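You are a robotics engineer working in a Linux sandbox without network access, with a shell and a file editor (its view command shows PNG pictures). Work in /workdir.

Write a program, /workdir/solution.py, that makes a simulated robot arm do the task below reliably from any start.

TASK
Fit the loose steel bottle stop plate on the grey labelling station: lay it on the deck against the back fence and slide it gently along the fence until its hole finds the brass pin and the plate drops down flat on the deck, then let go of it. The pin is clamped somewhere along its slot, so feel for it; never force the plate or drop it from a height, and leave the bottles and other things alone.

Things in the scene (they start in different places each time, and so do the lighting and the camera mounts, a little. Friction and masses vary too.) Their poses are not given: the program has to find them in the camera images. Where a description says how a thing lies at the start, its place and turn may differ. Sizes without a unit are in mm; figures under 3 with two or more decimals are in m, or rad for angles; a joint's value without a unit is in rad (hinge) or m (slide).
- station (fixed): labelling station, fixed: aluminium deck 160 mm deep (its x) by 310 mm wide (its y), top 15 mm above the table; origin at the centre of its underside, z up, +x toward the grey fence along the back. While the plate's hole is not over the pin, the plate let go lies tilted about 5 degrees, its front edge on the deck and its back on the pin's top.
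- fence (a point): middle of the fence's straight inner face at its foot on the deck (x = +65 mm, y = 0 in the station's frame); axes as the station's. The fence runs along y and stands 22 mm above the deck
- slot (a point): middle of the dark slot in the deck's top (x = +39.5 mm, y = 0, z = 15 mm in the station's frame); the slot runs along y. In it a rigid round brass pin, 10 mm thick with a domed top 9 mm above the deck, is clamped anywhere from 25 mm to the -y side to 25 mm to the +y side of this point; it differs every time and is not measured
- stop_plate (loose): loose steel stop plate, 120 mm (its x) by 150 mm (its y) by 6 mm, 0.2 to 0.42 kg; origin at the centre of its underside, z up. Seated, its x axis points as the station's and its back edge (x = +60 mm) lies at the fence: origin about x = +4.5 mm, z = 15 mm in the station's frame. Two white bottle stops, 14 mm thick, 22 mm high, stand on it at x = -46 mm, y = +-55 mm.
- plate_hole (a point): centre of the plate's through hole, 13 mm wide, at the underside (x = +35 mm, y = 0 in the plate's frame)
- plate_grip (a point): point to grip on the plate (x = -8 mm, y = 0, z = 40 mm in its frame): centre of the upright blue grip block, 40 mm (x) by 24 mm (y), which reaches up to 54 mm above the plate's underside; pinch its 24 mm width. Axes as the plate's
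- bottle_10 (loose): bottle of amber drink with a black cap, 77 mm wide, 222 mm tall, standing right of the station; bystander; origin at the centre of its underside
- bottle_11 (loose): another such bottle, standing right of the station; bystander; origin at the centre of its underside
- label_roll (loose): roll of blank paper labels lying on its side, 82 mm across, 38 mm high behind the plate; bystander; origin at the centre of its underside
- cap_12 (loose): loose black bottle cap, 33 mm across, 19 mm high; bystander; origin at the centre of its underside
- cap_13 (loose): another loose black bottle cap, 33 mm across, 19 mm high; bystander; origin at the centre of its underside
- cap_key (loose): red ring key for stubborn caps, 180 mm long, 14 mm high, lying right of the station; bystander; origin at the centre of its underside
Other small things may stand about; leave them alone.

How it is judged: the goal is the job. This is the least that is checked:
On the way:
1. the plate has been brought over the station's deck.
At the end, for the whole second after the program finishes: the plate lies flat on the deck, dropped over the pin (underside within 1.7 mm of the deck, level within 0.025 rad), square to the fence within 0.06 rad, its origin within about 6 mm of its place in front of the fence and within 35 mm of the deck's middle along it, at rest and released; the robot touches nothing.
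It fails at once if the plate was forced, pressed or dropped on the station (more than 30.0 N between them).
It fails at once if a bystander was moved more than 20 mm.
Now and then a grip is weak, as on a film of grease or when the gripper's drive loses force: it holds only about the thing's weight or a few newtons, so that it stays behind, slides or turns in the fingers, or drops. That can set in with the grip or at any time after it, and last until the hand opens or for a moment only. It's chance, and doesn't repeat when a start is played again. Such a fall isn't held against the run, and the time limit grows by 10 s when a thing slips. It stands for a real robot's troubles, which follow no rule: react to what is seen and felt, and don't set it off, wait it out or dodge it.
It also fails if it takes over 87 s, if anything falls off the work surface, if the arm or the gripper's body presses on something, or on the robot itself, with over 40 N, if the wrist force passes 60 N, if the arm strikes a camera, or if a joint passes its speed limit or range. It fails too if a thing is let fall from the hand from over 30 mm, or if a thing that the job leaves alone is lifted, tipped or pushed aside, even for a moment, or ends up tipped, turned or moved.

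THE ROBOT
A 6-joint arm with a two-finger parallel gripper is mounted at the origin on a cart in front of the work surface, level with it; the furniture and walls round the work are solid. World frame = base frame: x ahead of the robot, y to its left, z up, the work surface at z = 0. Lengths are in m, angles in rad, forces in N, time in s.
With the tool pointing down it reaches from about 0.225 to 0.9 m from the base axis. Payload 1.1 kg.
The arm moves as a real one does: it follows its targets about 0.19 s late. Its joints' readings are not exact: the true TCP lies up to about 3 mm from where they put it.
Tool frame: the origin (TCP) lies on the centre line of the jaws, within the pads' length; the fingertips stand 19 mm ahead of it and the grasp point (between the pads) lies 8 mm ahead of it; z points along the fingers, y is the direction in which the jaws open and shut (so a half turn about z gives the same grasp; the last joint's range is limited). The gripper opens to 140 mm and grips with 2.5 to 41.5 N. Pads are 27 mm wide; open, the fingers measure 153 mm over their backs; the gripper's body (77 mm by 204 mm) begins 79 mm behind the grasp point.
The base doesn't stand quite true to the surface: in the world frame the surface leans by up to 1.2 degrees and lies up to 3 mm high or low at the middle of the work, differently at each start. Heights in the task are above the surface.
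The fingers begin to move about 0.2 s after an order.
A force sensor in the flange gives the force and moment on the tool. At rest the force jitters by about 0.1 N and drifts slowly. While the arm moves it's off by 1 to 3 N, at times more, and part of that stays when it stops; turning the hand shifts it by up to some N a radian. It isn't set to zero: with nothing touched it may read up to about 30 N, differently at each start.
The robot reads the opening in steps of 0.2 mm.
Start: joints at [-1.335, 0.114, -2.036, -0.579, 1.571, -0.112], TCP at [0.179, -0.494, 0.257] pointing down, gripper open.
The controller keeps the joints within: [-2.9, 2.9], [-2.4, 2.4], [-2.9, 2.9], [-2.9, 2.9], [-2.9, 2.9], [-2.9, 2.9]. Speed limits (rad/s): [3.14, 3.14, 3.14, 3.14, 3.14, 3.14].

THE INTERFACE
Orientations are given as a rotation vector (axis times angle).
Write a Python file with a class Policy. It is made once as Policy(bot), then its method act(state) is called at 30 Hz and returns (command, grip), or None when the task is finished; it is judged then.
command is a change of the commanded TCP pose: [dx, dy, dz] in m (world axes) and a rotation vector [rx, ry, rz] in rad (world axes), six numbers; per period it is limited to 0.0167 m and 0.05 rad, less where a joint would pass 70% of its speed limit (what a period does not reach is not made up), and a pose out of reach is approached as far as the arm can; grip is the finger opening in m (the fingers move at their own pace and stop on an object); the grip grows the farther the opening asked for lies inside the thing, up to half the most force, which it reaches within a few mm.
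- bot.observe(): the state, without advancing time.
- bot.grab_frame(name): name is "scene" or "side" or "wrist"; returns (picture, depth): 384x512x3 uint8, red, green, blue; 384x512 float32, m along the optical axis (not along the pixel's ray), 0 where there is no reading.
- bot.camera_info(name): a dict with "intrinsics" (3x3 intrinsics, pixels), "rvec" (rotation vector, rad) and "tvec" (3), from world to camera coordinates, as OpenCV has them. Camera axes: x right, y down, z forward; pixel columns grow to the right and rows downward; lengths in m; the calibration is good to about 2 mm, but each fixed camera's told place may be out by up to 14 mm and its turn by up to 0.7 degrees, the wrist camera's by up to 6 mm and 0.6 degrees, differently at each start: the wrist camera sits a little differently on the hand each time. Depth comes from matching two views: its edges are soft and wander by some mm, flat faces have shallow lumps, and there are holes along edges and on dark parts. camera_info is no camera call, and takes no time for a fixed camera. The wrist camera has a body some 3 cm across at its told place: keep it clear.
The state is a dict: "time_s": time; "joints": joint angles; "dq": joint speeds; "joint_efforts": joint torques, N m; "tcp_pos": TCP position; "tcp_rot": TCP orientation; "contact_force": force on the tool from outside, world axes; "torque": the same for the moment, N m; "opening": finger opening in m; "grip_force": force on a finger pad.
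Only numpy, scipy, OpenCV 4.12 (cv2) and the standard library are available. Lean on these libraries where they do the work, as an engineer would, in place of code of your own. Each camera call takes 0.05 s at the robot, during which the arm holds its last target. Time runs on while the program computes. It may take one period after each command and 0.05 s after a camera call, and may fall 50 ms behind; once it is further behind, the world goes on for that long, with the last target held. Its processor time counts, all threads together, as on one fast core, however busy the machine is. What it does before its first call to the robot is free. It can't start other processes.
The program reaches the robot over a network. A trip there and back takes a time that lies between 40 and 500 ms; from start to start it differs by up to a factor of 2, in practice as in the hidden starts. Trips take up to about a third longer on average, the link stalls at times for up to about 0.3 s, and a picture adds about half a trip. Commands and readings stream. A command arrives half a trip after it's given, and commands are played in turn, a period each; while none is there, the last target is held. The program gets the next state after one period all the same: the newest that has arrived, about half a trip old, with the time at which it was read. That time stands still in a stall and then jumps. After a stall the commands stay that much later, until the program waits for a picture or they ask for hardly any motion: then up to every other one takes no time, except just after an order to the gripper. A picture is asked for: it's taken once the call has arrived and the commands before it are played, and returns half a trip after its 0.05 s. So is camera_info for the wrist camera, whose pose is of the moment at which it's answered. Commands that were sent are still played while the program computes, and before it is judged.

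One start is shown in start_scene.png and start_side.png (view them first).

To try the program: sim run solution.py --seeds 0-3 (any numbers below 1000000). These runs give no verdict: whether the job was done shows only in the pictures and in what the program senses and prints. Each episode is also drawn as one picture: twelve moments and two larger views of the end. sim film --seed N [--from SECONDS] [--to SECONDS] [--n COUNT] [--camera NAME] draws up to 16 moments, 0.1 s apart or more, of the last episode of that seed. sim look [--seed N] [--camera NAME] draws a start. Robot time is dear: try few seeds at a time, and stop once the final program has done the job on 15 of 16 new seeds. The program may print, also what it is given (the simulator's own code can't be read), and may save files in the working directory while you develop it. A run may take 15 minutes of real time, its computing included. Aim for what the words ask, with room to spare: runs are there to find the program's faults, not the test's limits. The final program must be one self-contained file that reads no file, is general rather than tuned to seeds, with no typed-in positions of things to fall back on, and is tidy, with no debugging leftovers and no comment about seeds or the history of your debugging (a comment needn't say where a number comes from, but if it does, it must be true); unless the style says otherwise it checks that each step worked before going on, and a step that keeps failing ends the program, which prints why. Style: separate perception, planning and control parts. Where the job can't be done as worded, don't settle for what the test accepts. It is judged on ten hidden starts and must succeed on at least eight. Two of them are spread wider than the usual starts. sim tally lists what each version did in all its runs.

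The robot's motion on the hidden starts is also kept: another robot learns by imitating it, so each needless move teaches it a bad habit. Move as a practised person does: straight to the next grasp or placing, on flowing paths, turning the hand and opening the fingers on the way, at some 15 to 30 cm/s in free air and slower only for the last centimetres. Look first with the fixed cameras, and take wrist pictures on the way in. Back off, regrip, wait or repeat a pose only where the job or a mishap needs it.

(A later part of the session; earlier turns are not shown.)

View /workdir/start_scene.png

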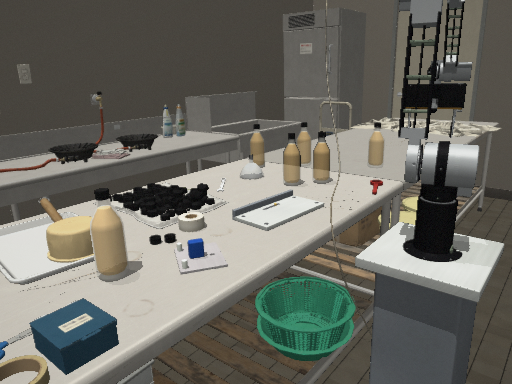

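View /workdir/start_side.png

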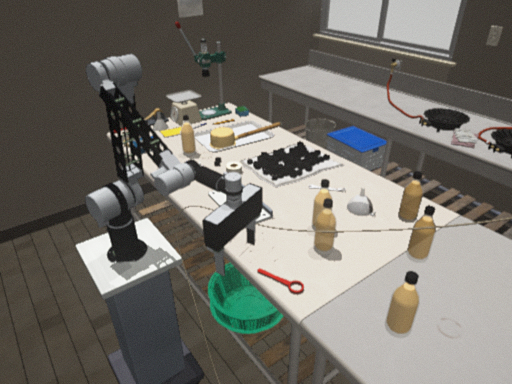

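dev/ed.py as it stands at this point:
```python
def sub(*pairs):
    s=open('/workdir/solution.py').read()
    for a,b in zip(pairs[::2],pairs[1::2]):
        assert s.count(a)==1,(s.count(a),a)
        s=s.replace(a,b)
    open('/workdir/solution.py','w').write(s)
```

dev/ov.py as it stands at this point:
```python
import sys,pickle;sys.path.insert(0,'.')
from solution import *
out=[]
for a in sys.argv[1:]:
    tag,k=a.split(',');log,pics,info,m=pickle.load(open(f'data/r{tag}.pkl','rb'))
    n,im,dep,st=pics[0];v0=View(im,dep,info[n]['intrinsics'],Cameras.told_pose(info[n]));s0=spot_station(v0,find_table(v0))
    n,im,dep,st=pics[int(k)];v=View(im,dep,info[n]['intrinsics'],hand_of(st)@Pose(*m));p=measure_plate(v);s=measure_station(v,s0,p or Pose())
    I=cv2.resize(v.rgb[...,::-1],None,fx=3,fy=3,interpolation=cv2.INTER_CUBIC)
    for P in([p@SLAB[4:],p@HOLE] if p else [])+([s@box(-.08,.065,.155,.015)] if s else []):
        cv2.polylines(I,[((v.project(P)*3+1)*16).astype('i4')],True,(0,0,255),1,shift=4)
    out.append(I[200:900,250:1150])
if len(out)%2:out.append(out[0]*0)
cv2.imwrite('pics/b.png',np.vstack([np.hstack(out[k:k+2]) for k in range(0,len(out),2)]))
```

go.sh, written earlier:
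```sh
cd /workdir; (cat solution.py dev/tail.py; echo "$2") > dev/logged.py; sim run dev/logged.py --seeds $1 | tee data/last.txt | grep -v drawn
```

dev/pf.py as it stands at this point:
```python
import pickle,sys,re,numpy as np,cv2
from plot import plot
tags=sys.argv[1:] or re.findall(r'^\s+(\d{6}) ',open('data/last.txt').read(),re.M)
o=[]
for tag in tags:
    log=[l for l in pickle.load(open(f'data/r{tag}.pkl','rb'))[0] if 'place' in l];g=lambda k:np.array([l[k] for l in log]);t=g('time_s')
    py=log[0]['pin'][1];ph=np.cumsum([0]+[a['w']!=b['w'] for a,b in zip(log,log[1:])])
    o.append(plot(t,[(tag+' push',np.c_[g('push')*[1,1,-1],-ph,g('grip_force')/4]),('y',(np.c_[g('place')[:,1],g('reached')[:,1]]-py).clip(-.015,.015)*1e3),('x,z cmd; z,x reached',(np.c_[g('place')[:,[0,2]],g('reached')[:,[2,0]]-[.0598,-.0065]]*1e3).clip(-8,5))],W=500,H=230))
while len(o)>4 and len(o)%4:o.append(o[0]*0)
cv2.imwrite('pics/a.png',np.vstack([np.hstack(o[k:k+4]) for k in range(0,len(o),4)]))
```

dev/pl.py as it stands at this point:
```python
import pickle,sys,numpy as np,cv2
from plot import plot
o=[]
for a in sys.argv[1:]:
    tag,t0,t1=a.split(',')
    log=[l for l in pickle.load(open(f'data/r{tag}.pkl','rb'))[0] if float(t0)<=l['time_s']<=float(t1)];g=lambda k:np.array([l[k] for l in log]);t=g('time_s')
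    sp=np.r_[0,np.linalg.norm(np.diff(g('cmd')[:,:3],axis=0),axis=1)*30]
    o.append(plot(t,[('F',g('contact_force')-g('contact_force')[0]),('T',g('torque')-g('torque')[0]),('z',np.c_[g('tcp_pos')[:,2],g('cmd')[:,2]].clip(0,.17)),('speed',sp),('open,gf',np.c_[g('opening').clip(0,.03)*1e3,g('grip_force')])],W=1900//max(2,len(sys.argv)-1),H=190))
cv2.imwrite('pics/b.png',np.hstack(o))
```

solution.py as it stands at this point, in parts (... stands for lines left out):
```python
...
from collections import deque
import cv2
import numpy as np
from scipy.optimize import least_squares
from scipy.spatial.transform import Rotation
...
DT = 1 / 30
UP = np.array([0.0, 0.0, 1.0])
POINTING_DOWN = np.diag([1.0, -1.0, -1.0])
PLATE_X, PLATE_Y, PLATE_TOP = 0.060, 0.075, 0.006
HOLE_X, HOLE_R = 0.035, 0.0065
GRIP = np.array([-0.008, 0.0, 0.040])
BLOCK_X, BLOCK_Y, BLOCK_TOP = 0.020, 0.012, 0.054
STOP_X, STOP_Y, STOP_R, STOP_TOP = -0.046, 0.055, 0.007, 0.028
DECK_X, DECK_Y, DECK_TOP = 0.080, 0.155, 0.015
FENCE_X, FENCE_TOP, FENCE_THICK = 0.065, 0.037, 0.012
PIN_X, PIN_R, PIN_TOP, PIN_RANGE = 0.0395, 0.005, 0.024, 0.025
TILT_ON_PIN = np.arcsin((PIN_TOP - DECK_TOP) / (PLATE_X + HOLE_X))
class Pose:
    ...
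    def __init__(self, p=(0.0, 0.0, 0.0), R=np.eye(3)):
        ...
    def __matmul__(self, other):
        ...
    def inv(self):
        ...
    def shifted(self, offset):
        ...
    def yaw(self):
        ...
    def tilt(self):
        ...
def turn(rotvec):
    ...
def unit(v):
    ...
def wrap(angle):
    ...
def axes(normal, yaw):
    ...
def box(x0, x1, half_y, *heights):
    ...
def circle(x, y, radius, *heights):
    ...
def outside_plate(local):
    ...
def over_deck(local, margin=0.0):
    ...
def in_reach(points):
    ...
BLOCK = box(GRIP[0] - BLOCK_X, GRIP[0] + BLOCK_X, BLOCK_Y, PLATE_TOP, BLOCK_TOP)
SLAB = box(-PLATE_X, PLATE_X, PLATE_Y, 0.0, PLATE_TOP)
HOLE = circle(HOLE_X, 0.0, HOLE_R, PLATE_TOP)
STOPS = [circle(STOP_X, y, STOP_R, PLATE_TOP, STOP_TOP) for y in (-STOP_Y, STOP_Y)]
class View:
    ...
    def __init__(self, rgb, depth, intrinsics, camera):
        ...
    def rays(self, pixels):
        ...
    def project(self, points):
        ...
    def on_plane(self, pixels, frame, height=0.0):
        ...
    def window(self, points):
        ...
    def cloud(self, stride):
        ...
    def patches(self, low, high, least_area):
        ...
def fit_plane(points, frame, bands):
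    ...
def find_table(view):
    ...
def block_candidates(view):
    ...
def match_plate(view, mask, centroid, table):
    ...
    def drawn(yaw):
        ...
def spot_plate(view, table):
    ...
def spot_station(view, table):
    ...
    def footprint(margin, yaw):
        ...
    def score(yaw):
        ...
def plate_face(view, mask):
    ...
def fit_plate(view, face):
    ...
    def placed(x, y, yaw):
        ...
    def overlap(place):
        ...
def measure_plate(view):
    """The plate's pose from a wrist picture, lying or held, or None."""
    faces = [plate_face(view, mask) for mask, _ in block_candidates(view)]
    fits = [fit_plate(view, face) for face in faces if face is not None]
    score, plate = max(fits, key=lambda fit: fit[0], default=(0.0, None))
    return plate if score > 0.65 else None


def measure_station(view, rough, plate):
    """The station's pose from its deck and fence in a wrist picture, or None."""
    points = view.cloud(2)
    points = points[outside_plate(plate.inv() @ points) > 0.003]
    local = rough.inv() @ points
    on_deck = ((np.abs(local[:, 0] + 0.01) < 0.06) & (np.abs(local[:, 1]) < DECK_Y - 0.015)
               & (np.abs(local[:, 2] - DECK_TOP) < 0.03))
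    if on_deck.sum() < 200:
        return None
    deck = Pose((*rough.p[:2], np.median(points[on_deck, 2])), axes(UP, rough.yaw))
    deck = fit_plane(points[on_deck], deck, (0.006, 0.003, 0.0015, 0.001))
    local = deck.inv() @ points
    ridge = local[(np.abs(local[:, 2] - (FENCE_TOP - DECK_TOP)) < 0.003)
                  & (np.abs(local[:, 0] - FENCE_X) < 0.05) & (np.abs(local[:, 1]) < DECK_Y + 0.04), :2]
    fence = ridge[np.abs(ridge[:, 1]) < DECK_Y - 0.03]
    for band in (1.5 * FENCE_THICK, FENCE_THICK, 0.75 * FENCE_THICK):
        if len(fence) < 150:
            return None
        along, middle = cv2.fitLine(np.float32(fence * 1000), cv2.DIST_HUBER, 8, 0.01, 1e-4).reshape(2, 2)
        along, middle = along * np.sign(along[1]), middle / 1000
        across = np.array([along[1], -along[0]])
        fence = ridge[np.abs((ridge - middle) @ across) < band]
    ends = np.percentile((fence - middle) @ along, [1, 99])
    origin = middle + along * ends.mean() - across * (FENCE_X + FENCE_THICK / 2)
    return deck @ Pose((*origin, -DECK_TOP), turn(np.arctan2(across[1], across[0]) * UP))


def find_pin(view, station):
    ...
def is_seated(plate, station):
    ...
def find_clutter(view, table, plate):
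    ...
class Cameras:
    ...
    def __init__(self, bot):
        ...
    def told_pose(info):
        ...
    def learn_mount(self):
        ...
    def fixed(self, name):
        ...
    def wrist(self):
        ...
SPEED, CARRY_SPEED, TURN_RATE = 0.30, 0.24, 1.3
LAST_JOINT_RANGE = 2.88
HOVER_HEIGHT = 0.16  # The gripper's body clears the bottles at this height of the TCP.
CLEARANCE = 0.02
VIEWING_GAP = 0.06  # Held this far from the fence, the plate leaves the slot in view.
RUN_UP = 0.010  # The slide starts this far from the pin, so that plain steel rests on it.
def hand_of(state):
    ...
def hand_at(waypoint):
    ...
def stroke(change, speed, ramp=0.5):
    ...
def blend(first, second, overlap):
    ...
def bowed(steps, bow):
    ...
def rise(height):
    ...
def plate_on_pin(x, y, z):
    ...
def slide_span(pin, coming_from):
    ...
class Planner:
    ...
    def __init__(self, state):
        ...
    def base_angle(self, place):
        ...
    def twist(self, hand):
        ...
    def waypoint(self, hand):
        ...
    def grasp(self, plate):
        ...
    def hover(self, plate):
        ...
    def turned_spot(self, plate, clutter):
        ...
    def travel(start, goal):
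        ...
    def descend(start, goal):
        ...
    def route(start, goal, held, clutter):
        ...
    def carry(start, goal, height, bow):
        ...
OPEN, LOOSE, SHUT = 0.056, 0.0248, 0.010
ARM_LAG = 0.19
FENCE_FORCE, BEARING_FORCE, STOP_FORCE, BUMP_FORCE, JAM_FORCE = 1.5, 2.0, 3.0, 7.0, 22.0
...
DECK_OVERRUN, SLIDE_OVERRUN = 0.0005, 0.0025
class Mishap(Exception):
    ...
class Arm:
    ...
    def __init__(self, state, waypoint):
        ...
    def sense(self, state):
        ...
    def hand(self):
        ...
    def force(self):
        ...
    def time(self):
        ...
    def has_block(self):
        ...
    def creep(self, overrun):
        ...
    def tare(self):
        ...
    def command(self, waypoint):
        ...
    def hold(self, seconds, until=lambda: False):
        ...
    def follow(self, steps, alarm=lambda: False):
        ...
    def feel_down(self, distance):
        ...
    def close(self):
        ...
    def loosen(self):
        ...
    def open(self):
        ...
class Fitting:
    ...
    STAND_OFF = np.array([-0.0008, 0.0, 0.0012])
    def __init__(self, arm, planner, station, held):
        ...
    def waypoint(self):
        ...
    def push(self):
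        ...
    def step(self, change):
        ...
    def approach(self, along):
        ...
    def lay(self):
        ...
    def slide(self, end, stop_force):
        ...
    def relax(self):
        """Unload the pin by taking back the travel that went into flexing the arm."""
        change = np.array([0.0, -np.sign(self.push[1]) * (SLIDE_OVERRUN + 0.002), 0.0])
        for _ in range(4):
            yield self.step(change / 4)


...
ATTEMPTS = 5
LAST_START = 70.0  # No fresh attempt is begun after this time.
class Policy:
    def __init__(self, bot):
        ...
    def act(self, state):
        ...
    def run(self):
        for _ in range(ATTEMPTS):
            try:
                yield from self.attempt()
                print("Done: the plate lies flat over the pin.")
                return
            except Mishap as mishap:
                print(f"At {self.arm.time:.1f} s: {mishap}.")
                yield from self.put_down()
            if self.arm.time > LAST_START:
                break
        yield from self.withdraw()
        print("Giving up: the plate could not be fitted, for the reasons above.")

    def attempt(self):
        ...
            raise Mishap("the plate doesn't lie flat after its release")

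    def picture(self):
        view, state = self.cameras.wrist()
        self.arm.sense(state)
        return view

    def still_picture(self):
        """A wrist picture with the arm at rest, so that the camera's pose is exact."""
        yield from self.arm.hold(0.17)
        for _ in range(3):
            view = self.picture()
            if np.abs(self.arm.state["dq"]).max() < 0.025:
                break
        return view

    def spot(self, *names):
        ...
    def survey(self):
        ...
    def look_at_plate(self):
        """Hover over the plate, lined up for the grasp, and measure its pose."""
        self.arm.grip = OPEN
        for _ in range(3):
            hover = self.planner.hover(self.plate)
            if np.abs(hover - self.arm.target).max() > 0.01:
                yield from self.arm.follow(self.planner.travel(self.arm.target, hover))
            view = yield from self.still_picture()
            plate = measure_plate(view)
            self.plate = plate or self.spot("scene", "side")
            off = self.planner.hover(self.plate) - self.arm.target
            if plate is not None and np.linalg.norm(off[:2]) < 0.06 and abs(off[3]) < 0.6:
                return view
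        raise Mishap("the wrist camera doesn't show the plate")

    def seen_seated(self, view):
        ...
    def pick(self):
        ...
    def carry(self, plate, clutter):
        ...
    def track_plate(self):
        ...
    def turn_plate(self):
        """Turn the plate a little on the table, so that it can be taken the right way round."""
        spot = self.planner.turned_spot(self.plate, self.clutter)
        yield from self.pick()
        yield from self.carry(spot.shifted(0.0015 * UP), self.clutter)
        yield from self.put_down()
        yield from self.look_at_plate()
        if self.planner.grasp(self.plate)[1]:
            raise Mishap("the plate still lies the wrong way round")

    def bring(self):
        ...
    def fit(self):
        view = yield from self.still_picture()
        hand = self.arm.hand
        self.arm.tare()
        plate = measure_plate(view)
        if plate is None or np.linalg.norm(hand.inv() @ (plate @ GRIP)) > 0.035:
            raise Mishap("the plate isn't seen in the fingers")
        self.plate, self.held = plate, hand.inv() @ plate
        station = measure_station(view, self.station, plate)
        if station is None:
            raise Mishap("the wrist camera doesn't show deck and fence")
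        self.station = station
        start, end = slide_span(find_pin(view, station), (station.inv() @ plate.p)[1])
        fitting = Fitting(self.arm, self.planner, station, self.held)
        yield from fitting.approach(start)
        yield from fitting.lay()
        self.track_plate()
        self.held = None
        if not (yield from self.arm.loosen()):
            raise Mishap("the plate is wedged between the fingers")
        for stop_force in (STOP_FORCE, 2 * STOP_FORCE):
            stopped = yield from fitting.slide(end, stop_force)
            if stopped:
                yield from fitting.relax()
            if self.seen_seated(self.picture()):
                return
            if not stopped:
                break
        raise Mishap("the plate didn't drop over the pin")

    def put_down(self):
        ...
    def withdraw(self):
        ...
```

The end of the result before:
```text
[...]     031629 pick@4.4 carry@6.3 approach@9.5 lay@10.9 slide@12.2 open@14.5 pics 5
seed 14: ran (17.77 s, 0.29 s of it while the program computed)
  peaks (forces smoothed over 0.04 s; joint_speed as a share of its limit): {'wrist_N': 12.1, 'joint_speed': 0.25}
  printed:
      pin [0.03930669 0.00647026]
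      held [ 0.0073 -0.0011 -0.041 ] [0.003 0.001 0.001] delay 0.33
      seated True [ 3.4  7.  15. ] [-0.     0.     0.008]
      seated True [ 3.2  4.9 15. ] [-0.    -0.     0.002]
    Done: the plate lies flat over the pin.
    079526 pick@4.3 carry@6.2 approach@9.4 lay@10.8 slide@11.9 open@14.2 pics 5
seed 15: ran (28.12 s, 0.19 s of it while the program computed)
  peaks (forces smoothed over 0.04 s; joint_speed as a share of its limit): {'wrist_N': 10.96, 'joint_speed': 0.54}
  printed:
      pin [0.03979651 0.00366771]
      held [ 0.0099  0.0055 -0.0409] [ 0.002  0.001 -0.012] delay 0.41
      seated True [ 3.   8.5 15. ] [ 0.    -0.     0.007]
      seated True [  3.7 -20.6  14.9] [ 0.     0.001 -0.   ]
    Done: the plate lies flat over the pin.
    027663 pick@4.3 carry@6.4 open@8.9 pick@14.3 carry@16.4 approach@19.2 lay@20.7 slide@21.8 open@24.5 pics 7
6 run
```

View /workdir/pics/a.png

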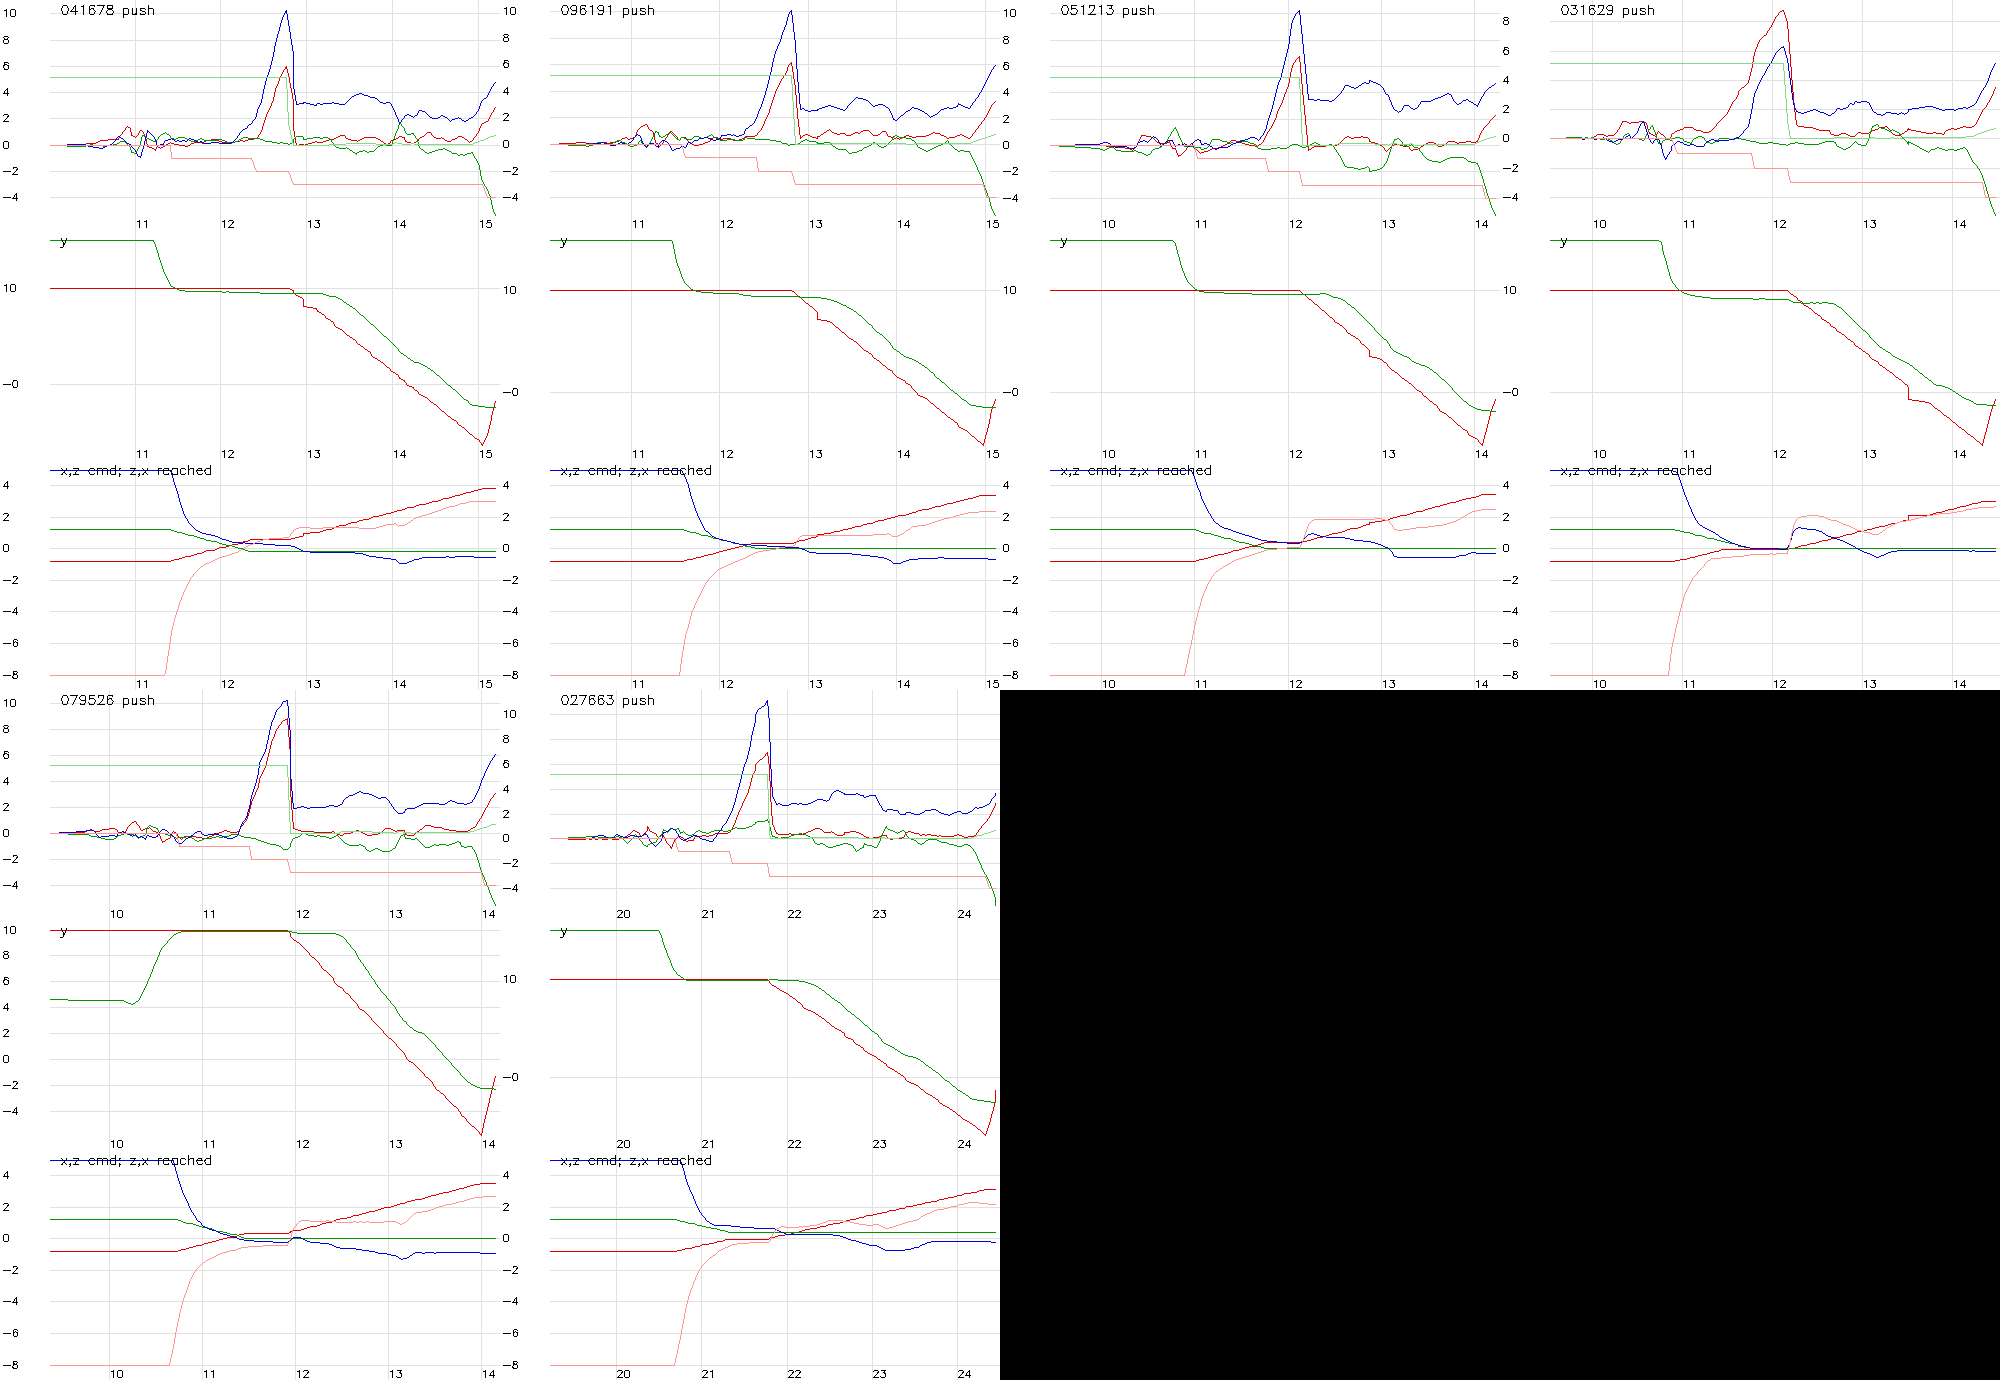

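```bash
cd /workdir; python3 - <<'E'
import pickle,re,numpy as np
for tag in re.findall(r'^\s+(\d{6}) ',open('data/last.txt').read(),re.M):
    log,pics,*_=pickle.load(open(f'data/r{tag}.pkl','rb'))
    print(tag,[(round(p[3]['time_s'],1),float(abs(p[3]['dq']).max().round(3)),int(abs(p[3]['dq']).argmax())) for p in pics])
E
python3 dev/pl.py 041678,0,30 027663,0,30; grep drawn data/last.txt; cp $(grep 'seed 15 drawn' data/last.txt | awk '{print $NF}') pics/c.png; sim tally
```

View /workdir/pics/b.png

View /workdir/pics/c.png

```text
041678 [(0.2, 0.001, 3), (4.8, 0.057, 2), (5.3, 0.003, 2), (10.4, 0.01, 5), (15.7, 0.018, 5), (17.4, 0.072, 3)]
096191 [(0.2, 0.001, 3), (4.9, 0.03, 2), (5.2, 0.005, 1), (10.4, 0.024, 5), (15.6, 0.023, 5), (17.3, 0.068, 3)]
051213 [(0.2, 0.001, 3), (4.7, 0.035, 2), (4.9, 0.006, 2), (9.7, 0.039, 5), (9.9, 0.003, 1), (14.6, 0.035, 4), (16.1, 0.087, 3)]
031629 [(0.2, 0.001, 4), (4.6, 0.023, 2), (9.8, 0.015, 3), (15.0, 0.022, 5), (16.5, 0.072, 3)]
079526 [(0.2, 0.001, 2), (4.6, 0.015, 2), (9.6, 0.012, 3), (14.5, 0.021, 5), (16.4, 0.01, 3)]
027663 [(0.3, 0.001, 4), (4.7, 0.01, 2), (11.3, 0.017, 5), (14.7, 0.017, 5), (19.6, 0.009, 3), (24.9, 0.024, 4), (26.7, 0.065, 3)]
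seed 10 drawn, picture: /workdir/pics/film_25_10.png
seed 11 drawn, picture: /workdir/pics/film_25_11.png
seed 12 drawn, picture: /workdir/pics/film_25_12.png
seed 13 drawn, picture: /workdir/pics/film_25_13.png
seed 14 drawn, picture: /workdir/pics/film_25_14.png
seed 15 drawn, picture: /workdir/pics/film_25_15.png
version 1, dev/probe.py: 6 runs, on seeds 0-5; peak wrist force 0 N, highest fall 0 mm, largest shift of a thing to be left alone 0 mm
version 2, dev/probe2.py: 3 runs, on seeds 3-5; peak wrist force 16 N, highest fall 0 mm, largest shift of a thing to be left alone 0 mm
version 3, dev/logged.py: 4 runs, on seeds 0-3; peak wrist force 14 N, highest fall 1 mm, largest shift of a thing to be left alone 0 mm
version 4, dev/logged.py: 4 runs, on seeds 0-3; peak wrist force 37 N, highest fall 0 mm, largest shift of a thing to be left alone 0 mm
version 5, dev/logged.py: 2 runs, on seeds 2-3; peak wrist force 12 N, highest fall 0 mm, largest shift of a thing to be left alone 0 mm
version 6, dev/logged.py: 6 runs, on seeds 10-15; peak wrist force 14 N, highest fall 0 mm, largest shift of a thing to be left alone 0 mm
The program as it stands hasn't run.
```

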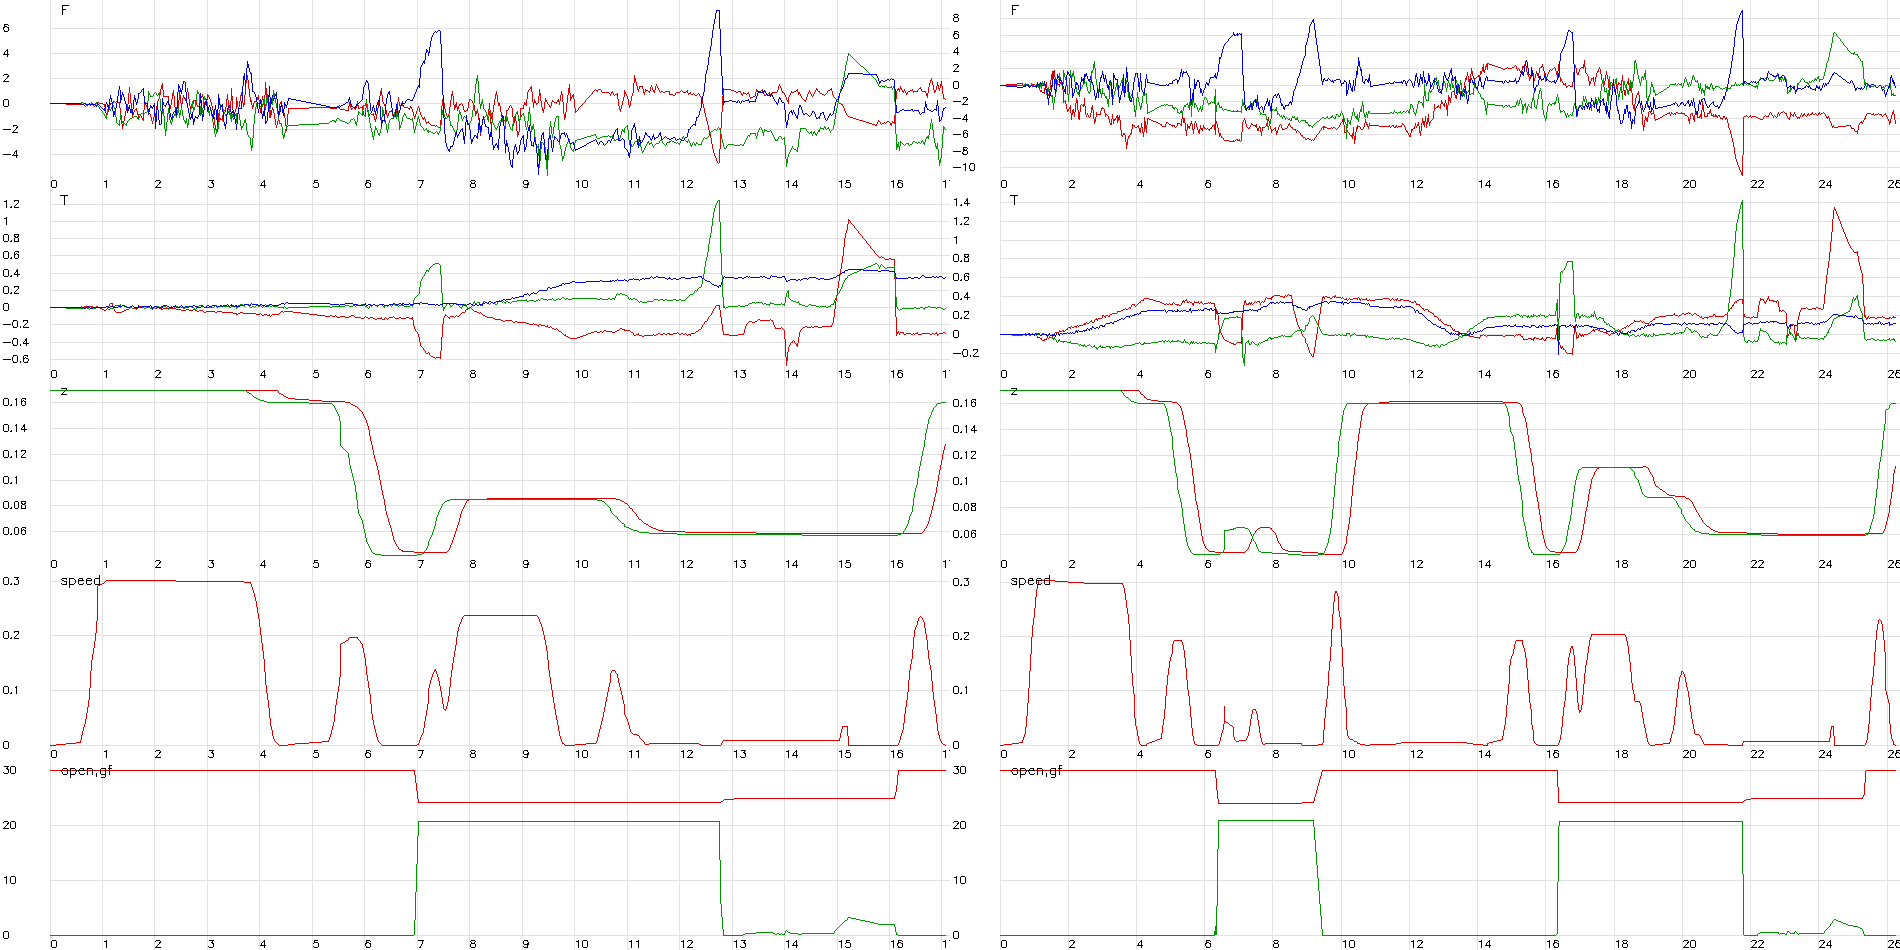

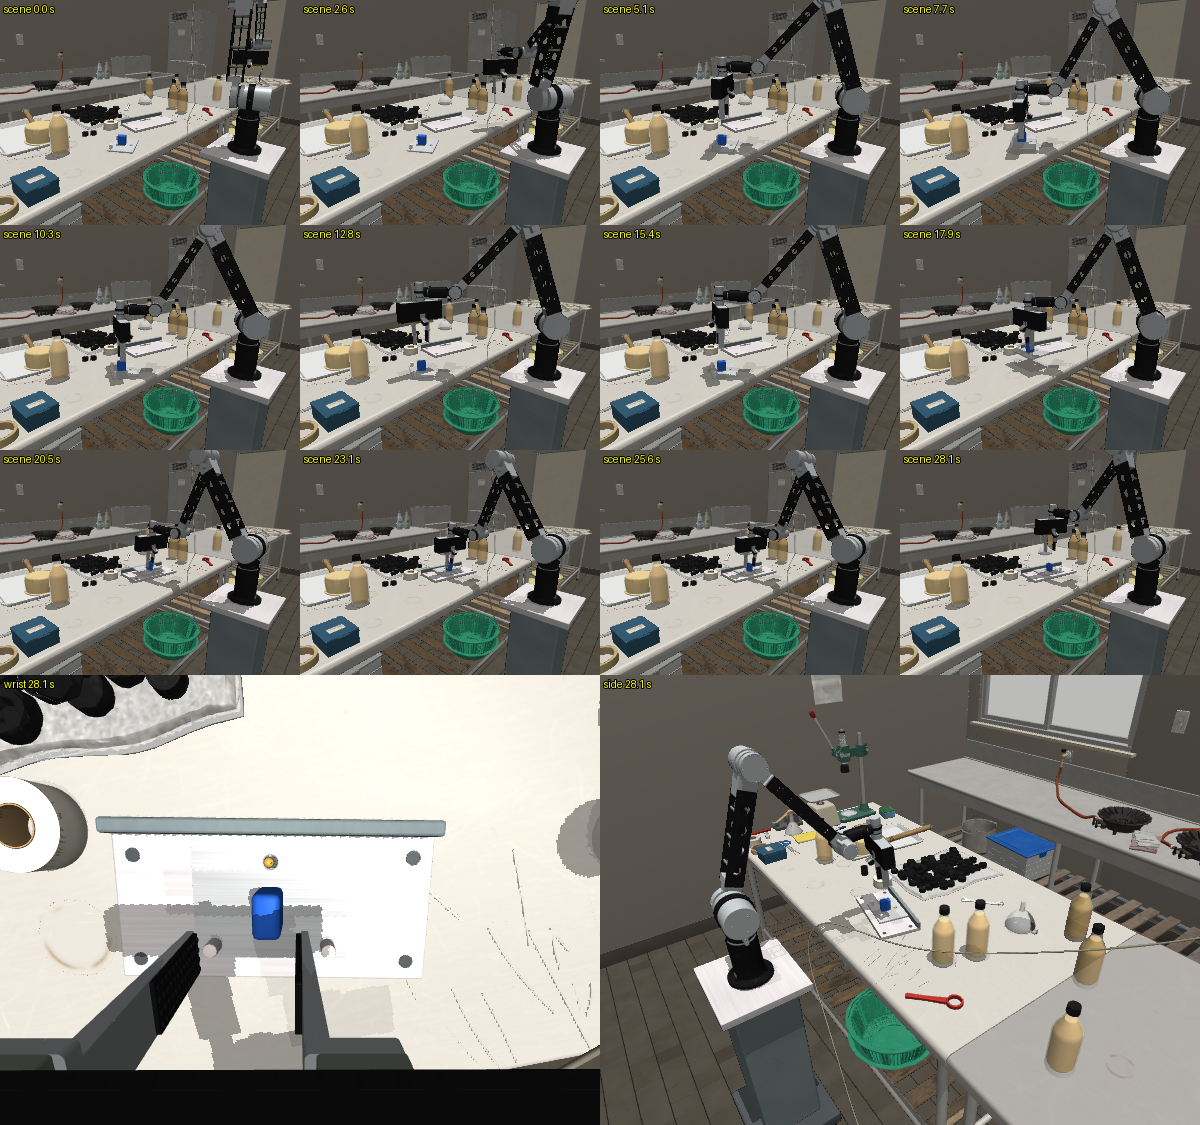

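```bash
cd /workdir/dev; python3 - <<'E'
from ed import sub
sub('''        fence = ridge[np.abs((ridge - middle) @ across) < band]
''','''        fence = longest_run(ridge[np.abs((ridge - middle) @ across) < band], along)
''',
'def measure_station(','''def longest_run(points, direction):
    """The largest group of points that follow one another along `direction` without a gap."""
    points = points[np.argsort(points @ direction)]
    return max(np.split(points, np.flatnonzero(np.diff(points @ direction) > 0.005) + 1), key=len)


def measure_station(''',
'''        yield from self.put_down()
        yield from self.look_at_plate()''','''        yield from self.put_down()
        self.plate = spot
        yield from self.look_at_plate()''',
'''    def still_picture(self):
        """A wrist picture with the arm at rest, so that the camera's pose is exact."""
        yield from self.arm.hold(0.17)''','''    def still_picture(self, settle, joint_speed):
        """A wrist picture, taken again if the arm moved too fast for the camera's pose to be known."""
        yield from self.arm.hold(settle)''',
'.max() < 0.025:','.max() < joint_speed:',
"            view = yield from self.still_picture()","            view = yield from self.still_picture(settle=0.17, joint_speed=0.07)",
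"view = yield from self.still_picture()","view = yield from self.still_picture(settle=0.23, joint_speed=0.03)",
"SLIDE_OVERRUN + 0.002","SLIDE_OVERRUN + 0.003")
E
cd ..; bash dev/go.sh 13-13 "BLIND=True"; bash dev/go.sh 16-17 "
_tp=_P.track_plate;_once=[]
def _t(s):
    if not _once and (s.station.inv()@s.arm.target[:3])[1]<(0.19 if s.station.yaw>0 else 0.165): _once.append(1);s.arm.grip=0.034
    return _tp(s)
_P.track_plate=_t"; python3 - <<'E'
import re,os
t=re.findall(r'^\s+(\d{6}) ',open('data/last.txt').read(),re.M);os.system('python3 dev/ov.py '+' '.join(f'{x},2 {x},-1' for x in t))
E
```

View /workdir/pics/b.png

```text
seed 13: ran (25.07 s, 0.25 s of it while the program computed)
  peaks (forces smoothed over 0.04 s; joint_speed as a share of its limit): {'wrist_N': 9.26, 'joint_speed': 0.27}
  printed:
      pin [ 0.03957204 -0.02101579]
      held [ 0.0066 -0.0031 -0.0416] [0.    0.004 0.003] delay 0.36
      seated True [  2.5 -10.   15. ] [0.001 0.001 0.014]
      seated True [  2.8 -23.1  15. ] [0.    0.001 0.   ]
    Done: the plate lies flat over the pin.
    031629 pick@4.4 carry@6.3 approach@9.7 lay@11.1 slide@12.4 open@21.4 pics 5
1 run
seed 16: ran (23.57 s, 0.16 s of it while the program computed)
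  peaks (forces smoothed over 0.04 s; joint_speed as a share of its limit): {'wrist_N': 11.38, 'joint_speed': 0.27}
  printed:
    At 9.6 s: the plate slipped out of the fingers.
      seated False [-58.9 117.   15. ] [0.   0.   0.15]
      pin [0.03990047 0.00570478]
      held [ 0.0076  0.0006 -0.0409] [-0.004  0.002 -0.007] delay 0.36
      seated True [ 3.4  6.2 15. ] [0.    0.    0.004]
      seated True [ 3.4  4.  15. ] [ 0.    -0.001  0.008]
    Done: the plate lies flat over the pin.
    070838 pick@4.5 carry@6.5 pick@10.9 carry@12.9 approach@14.6 lay@16.0 slide@17.9 open@20.2 pics 6
seed 17: ran (21.92 s, 0.19 s of it while the program computed)
  peaks (forces smoothed over 0.04 s; joint_speed as a share of its limit): {'wrist_N': 10.39, 'joint_speed': 0.38}
  printed:
    At 8.8 s: the plate slipped out of the fingers.
      seated False [-105.4   -9.1   11.1] [ 0.024 -0.139 -0.249]
      pin [ 0.03959138 -0.01425427]
      held [ 0.0082  0.0009 -0.0404] [ 0.001 -0.003 -0.004] delay 0.31
      seated True [ 3.5 -3.2 15. ] [0.    0.001 0.003]
      seated True [  2.4 -15.9  15. ] [ 0.     0.001 -0.   ]
    Done: the plate lies flat over the pin.
    160805 pick@4.4 carry@6.3 pick@10.2 carry@12.1 approach@13.7 lay@15.1 slide@16.6 open@18.7 pics 6
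2 run
```

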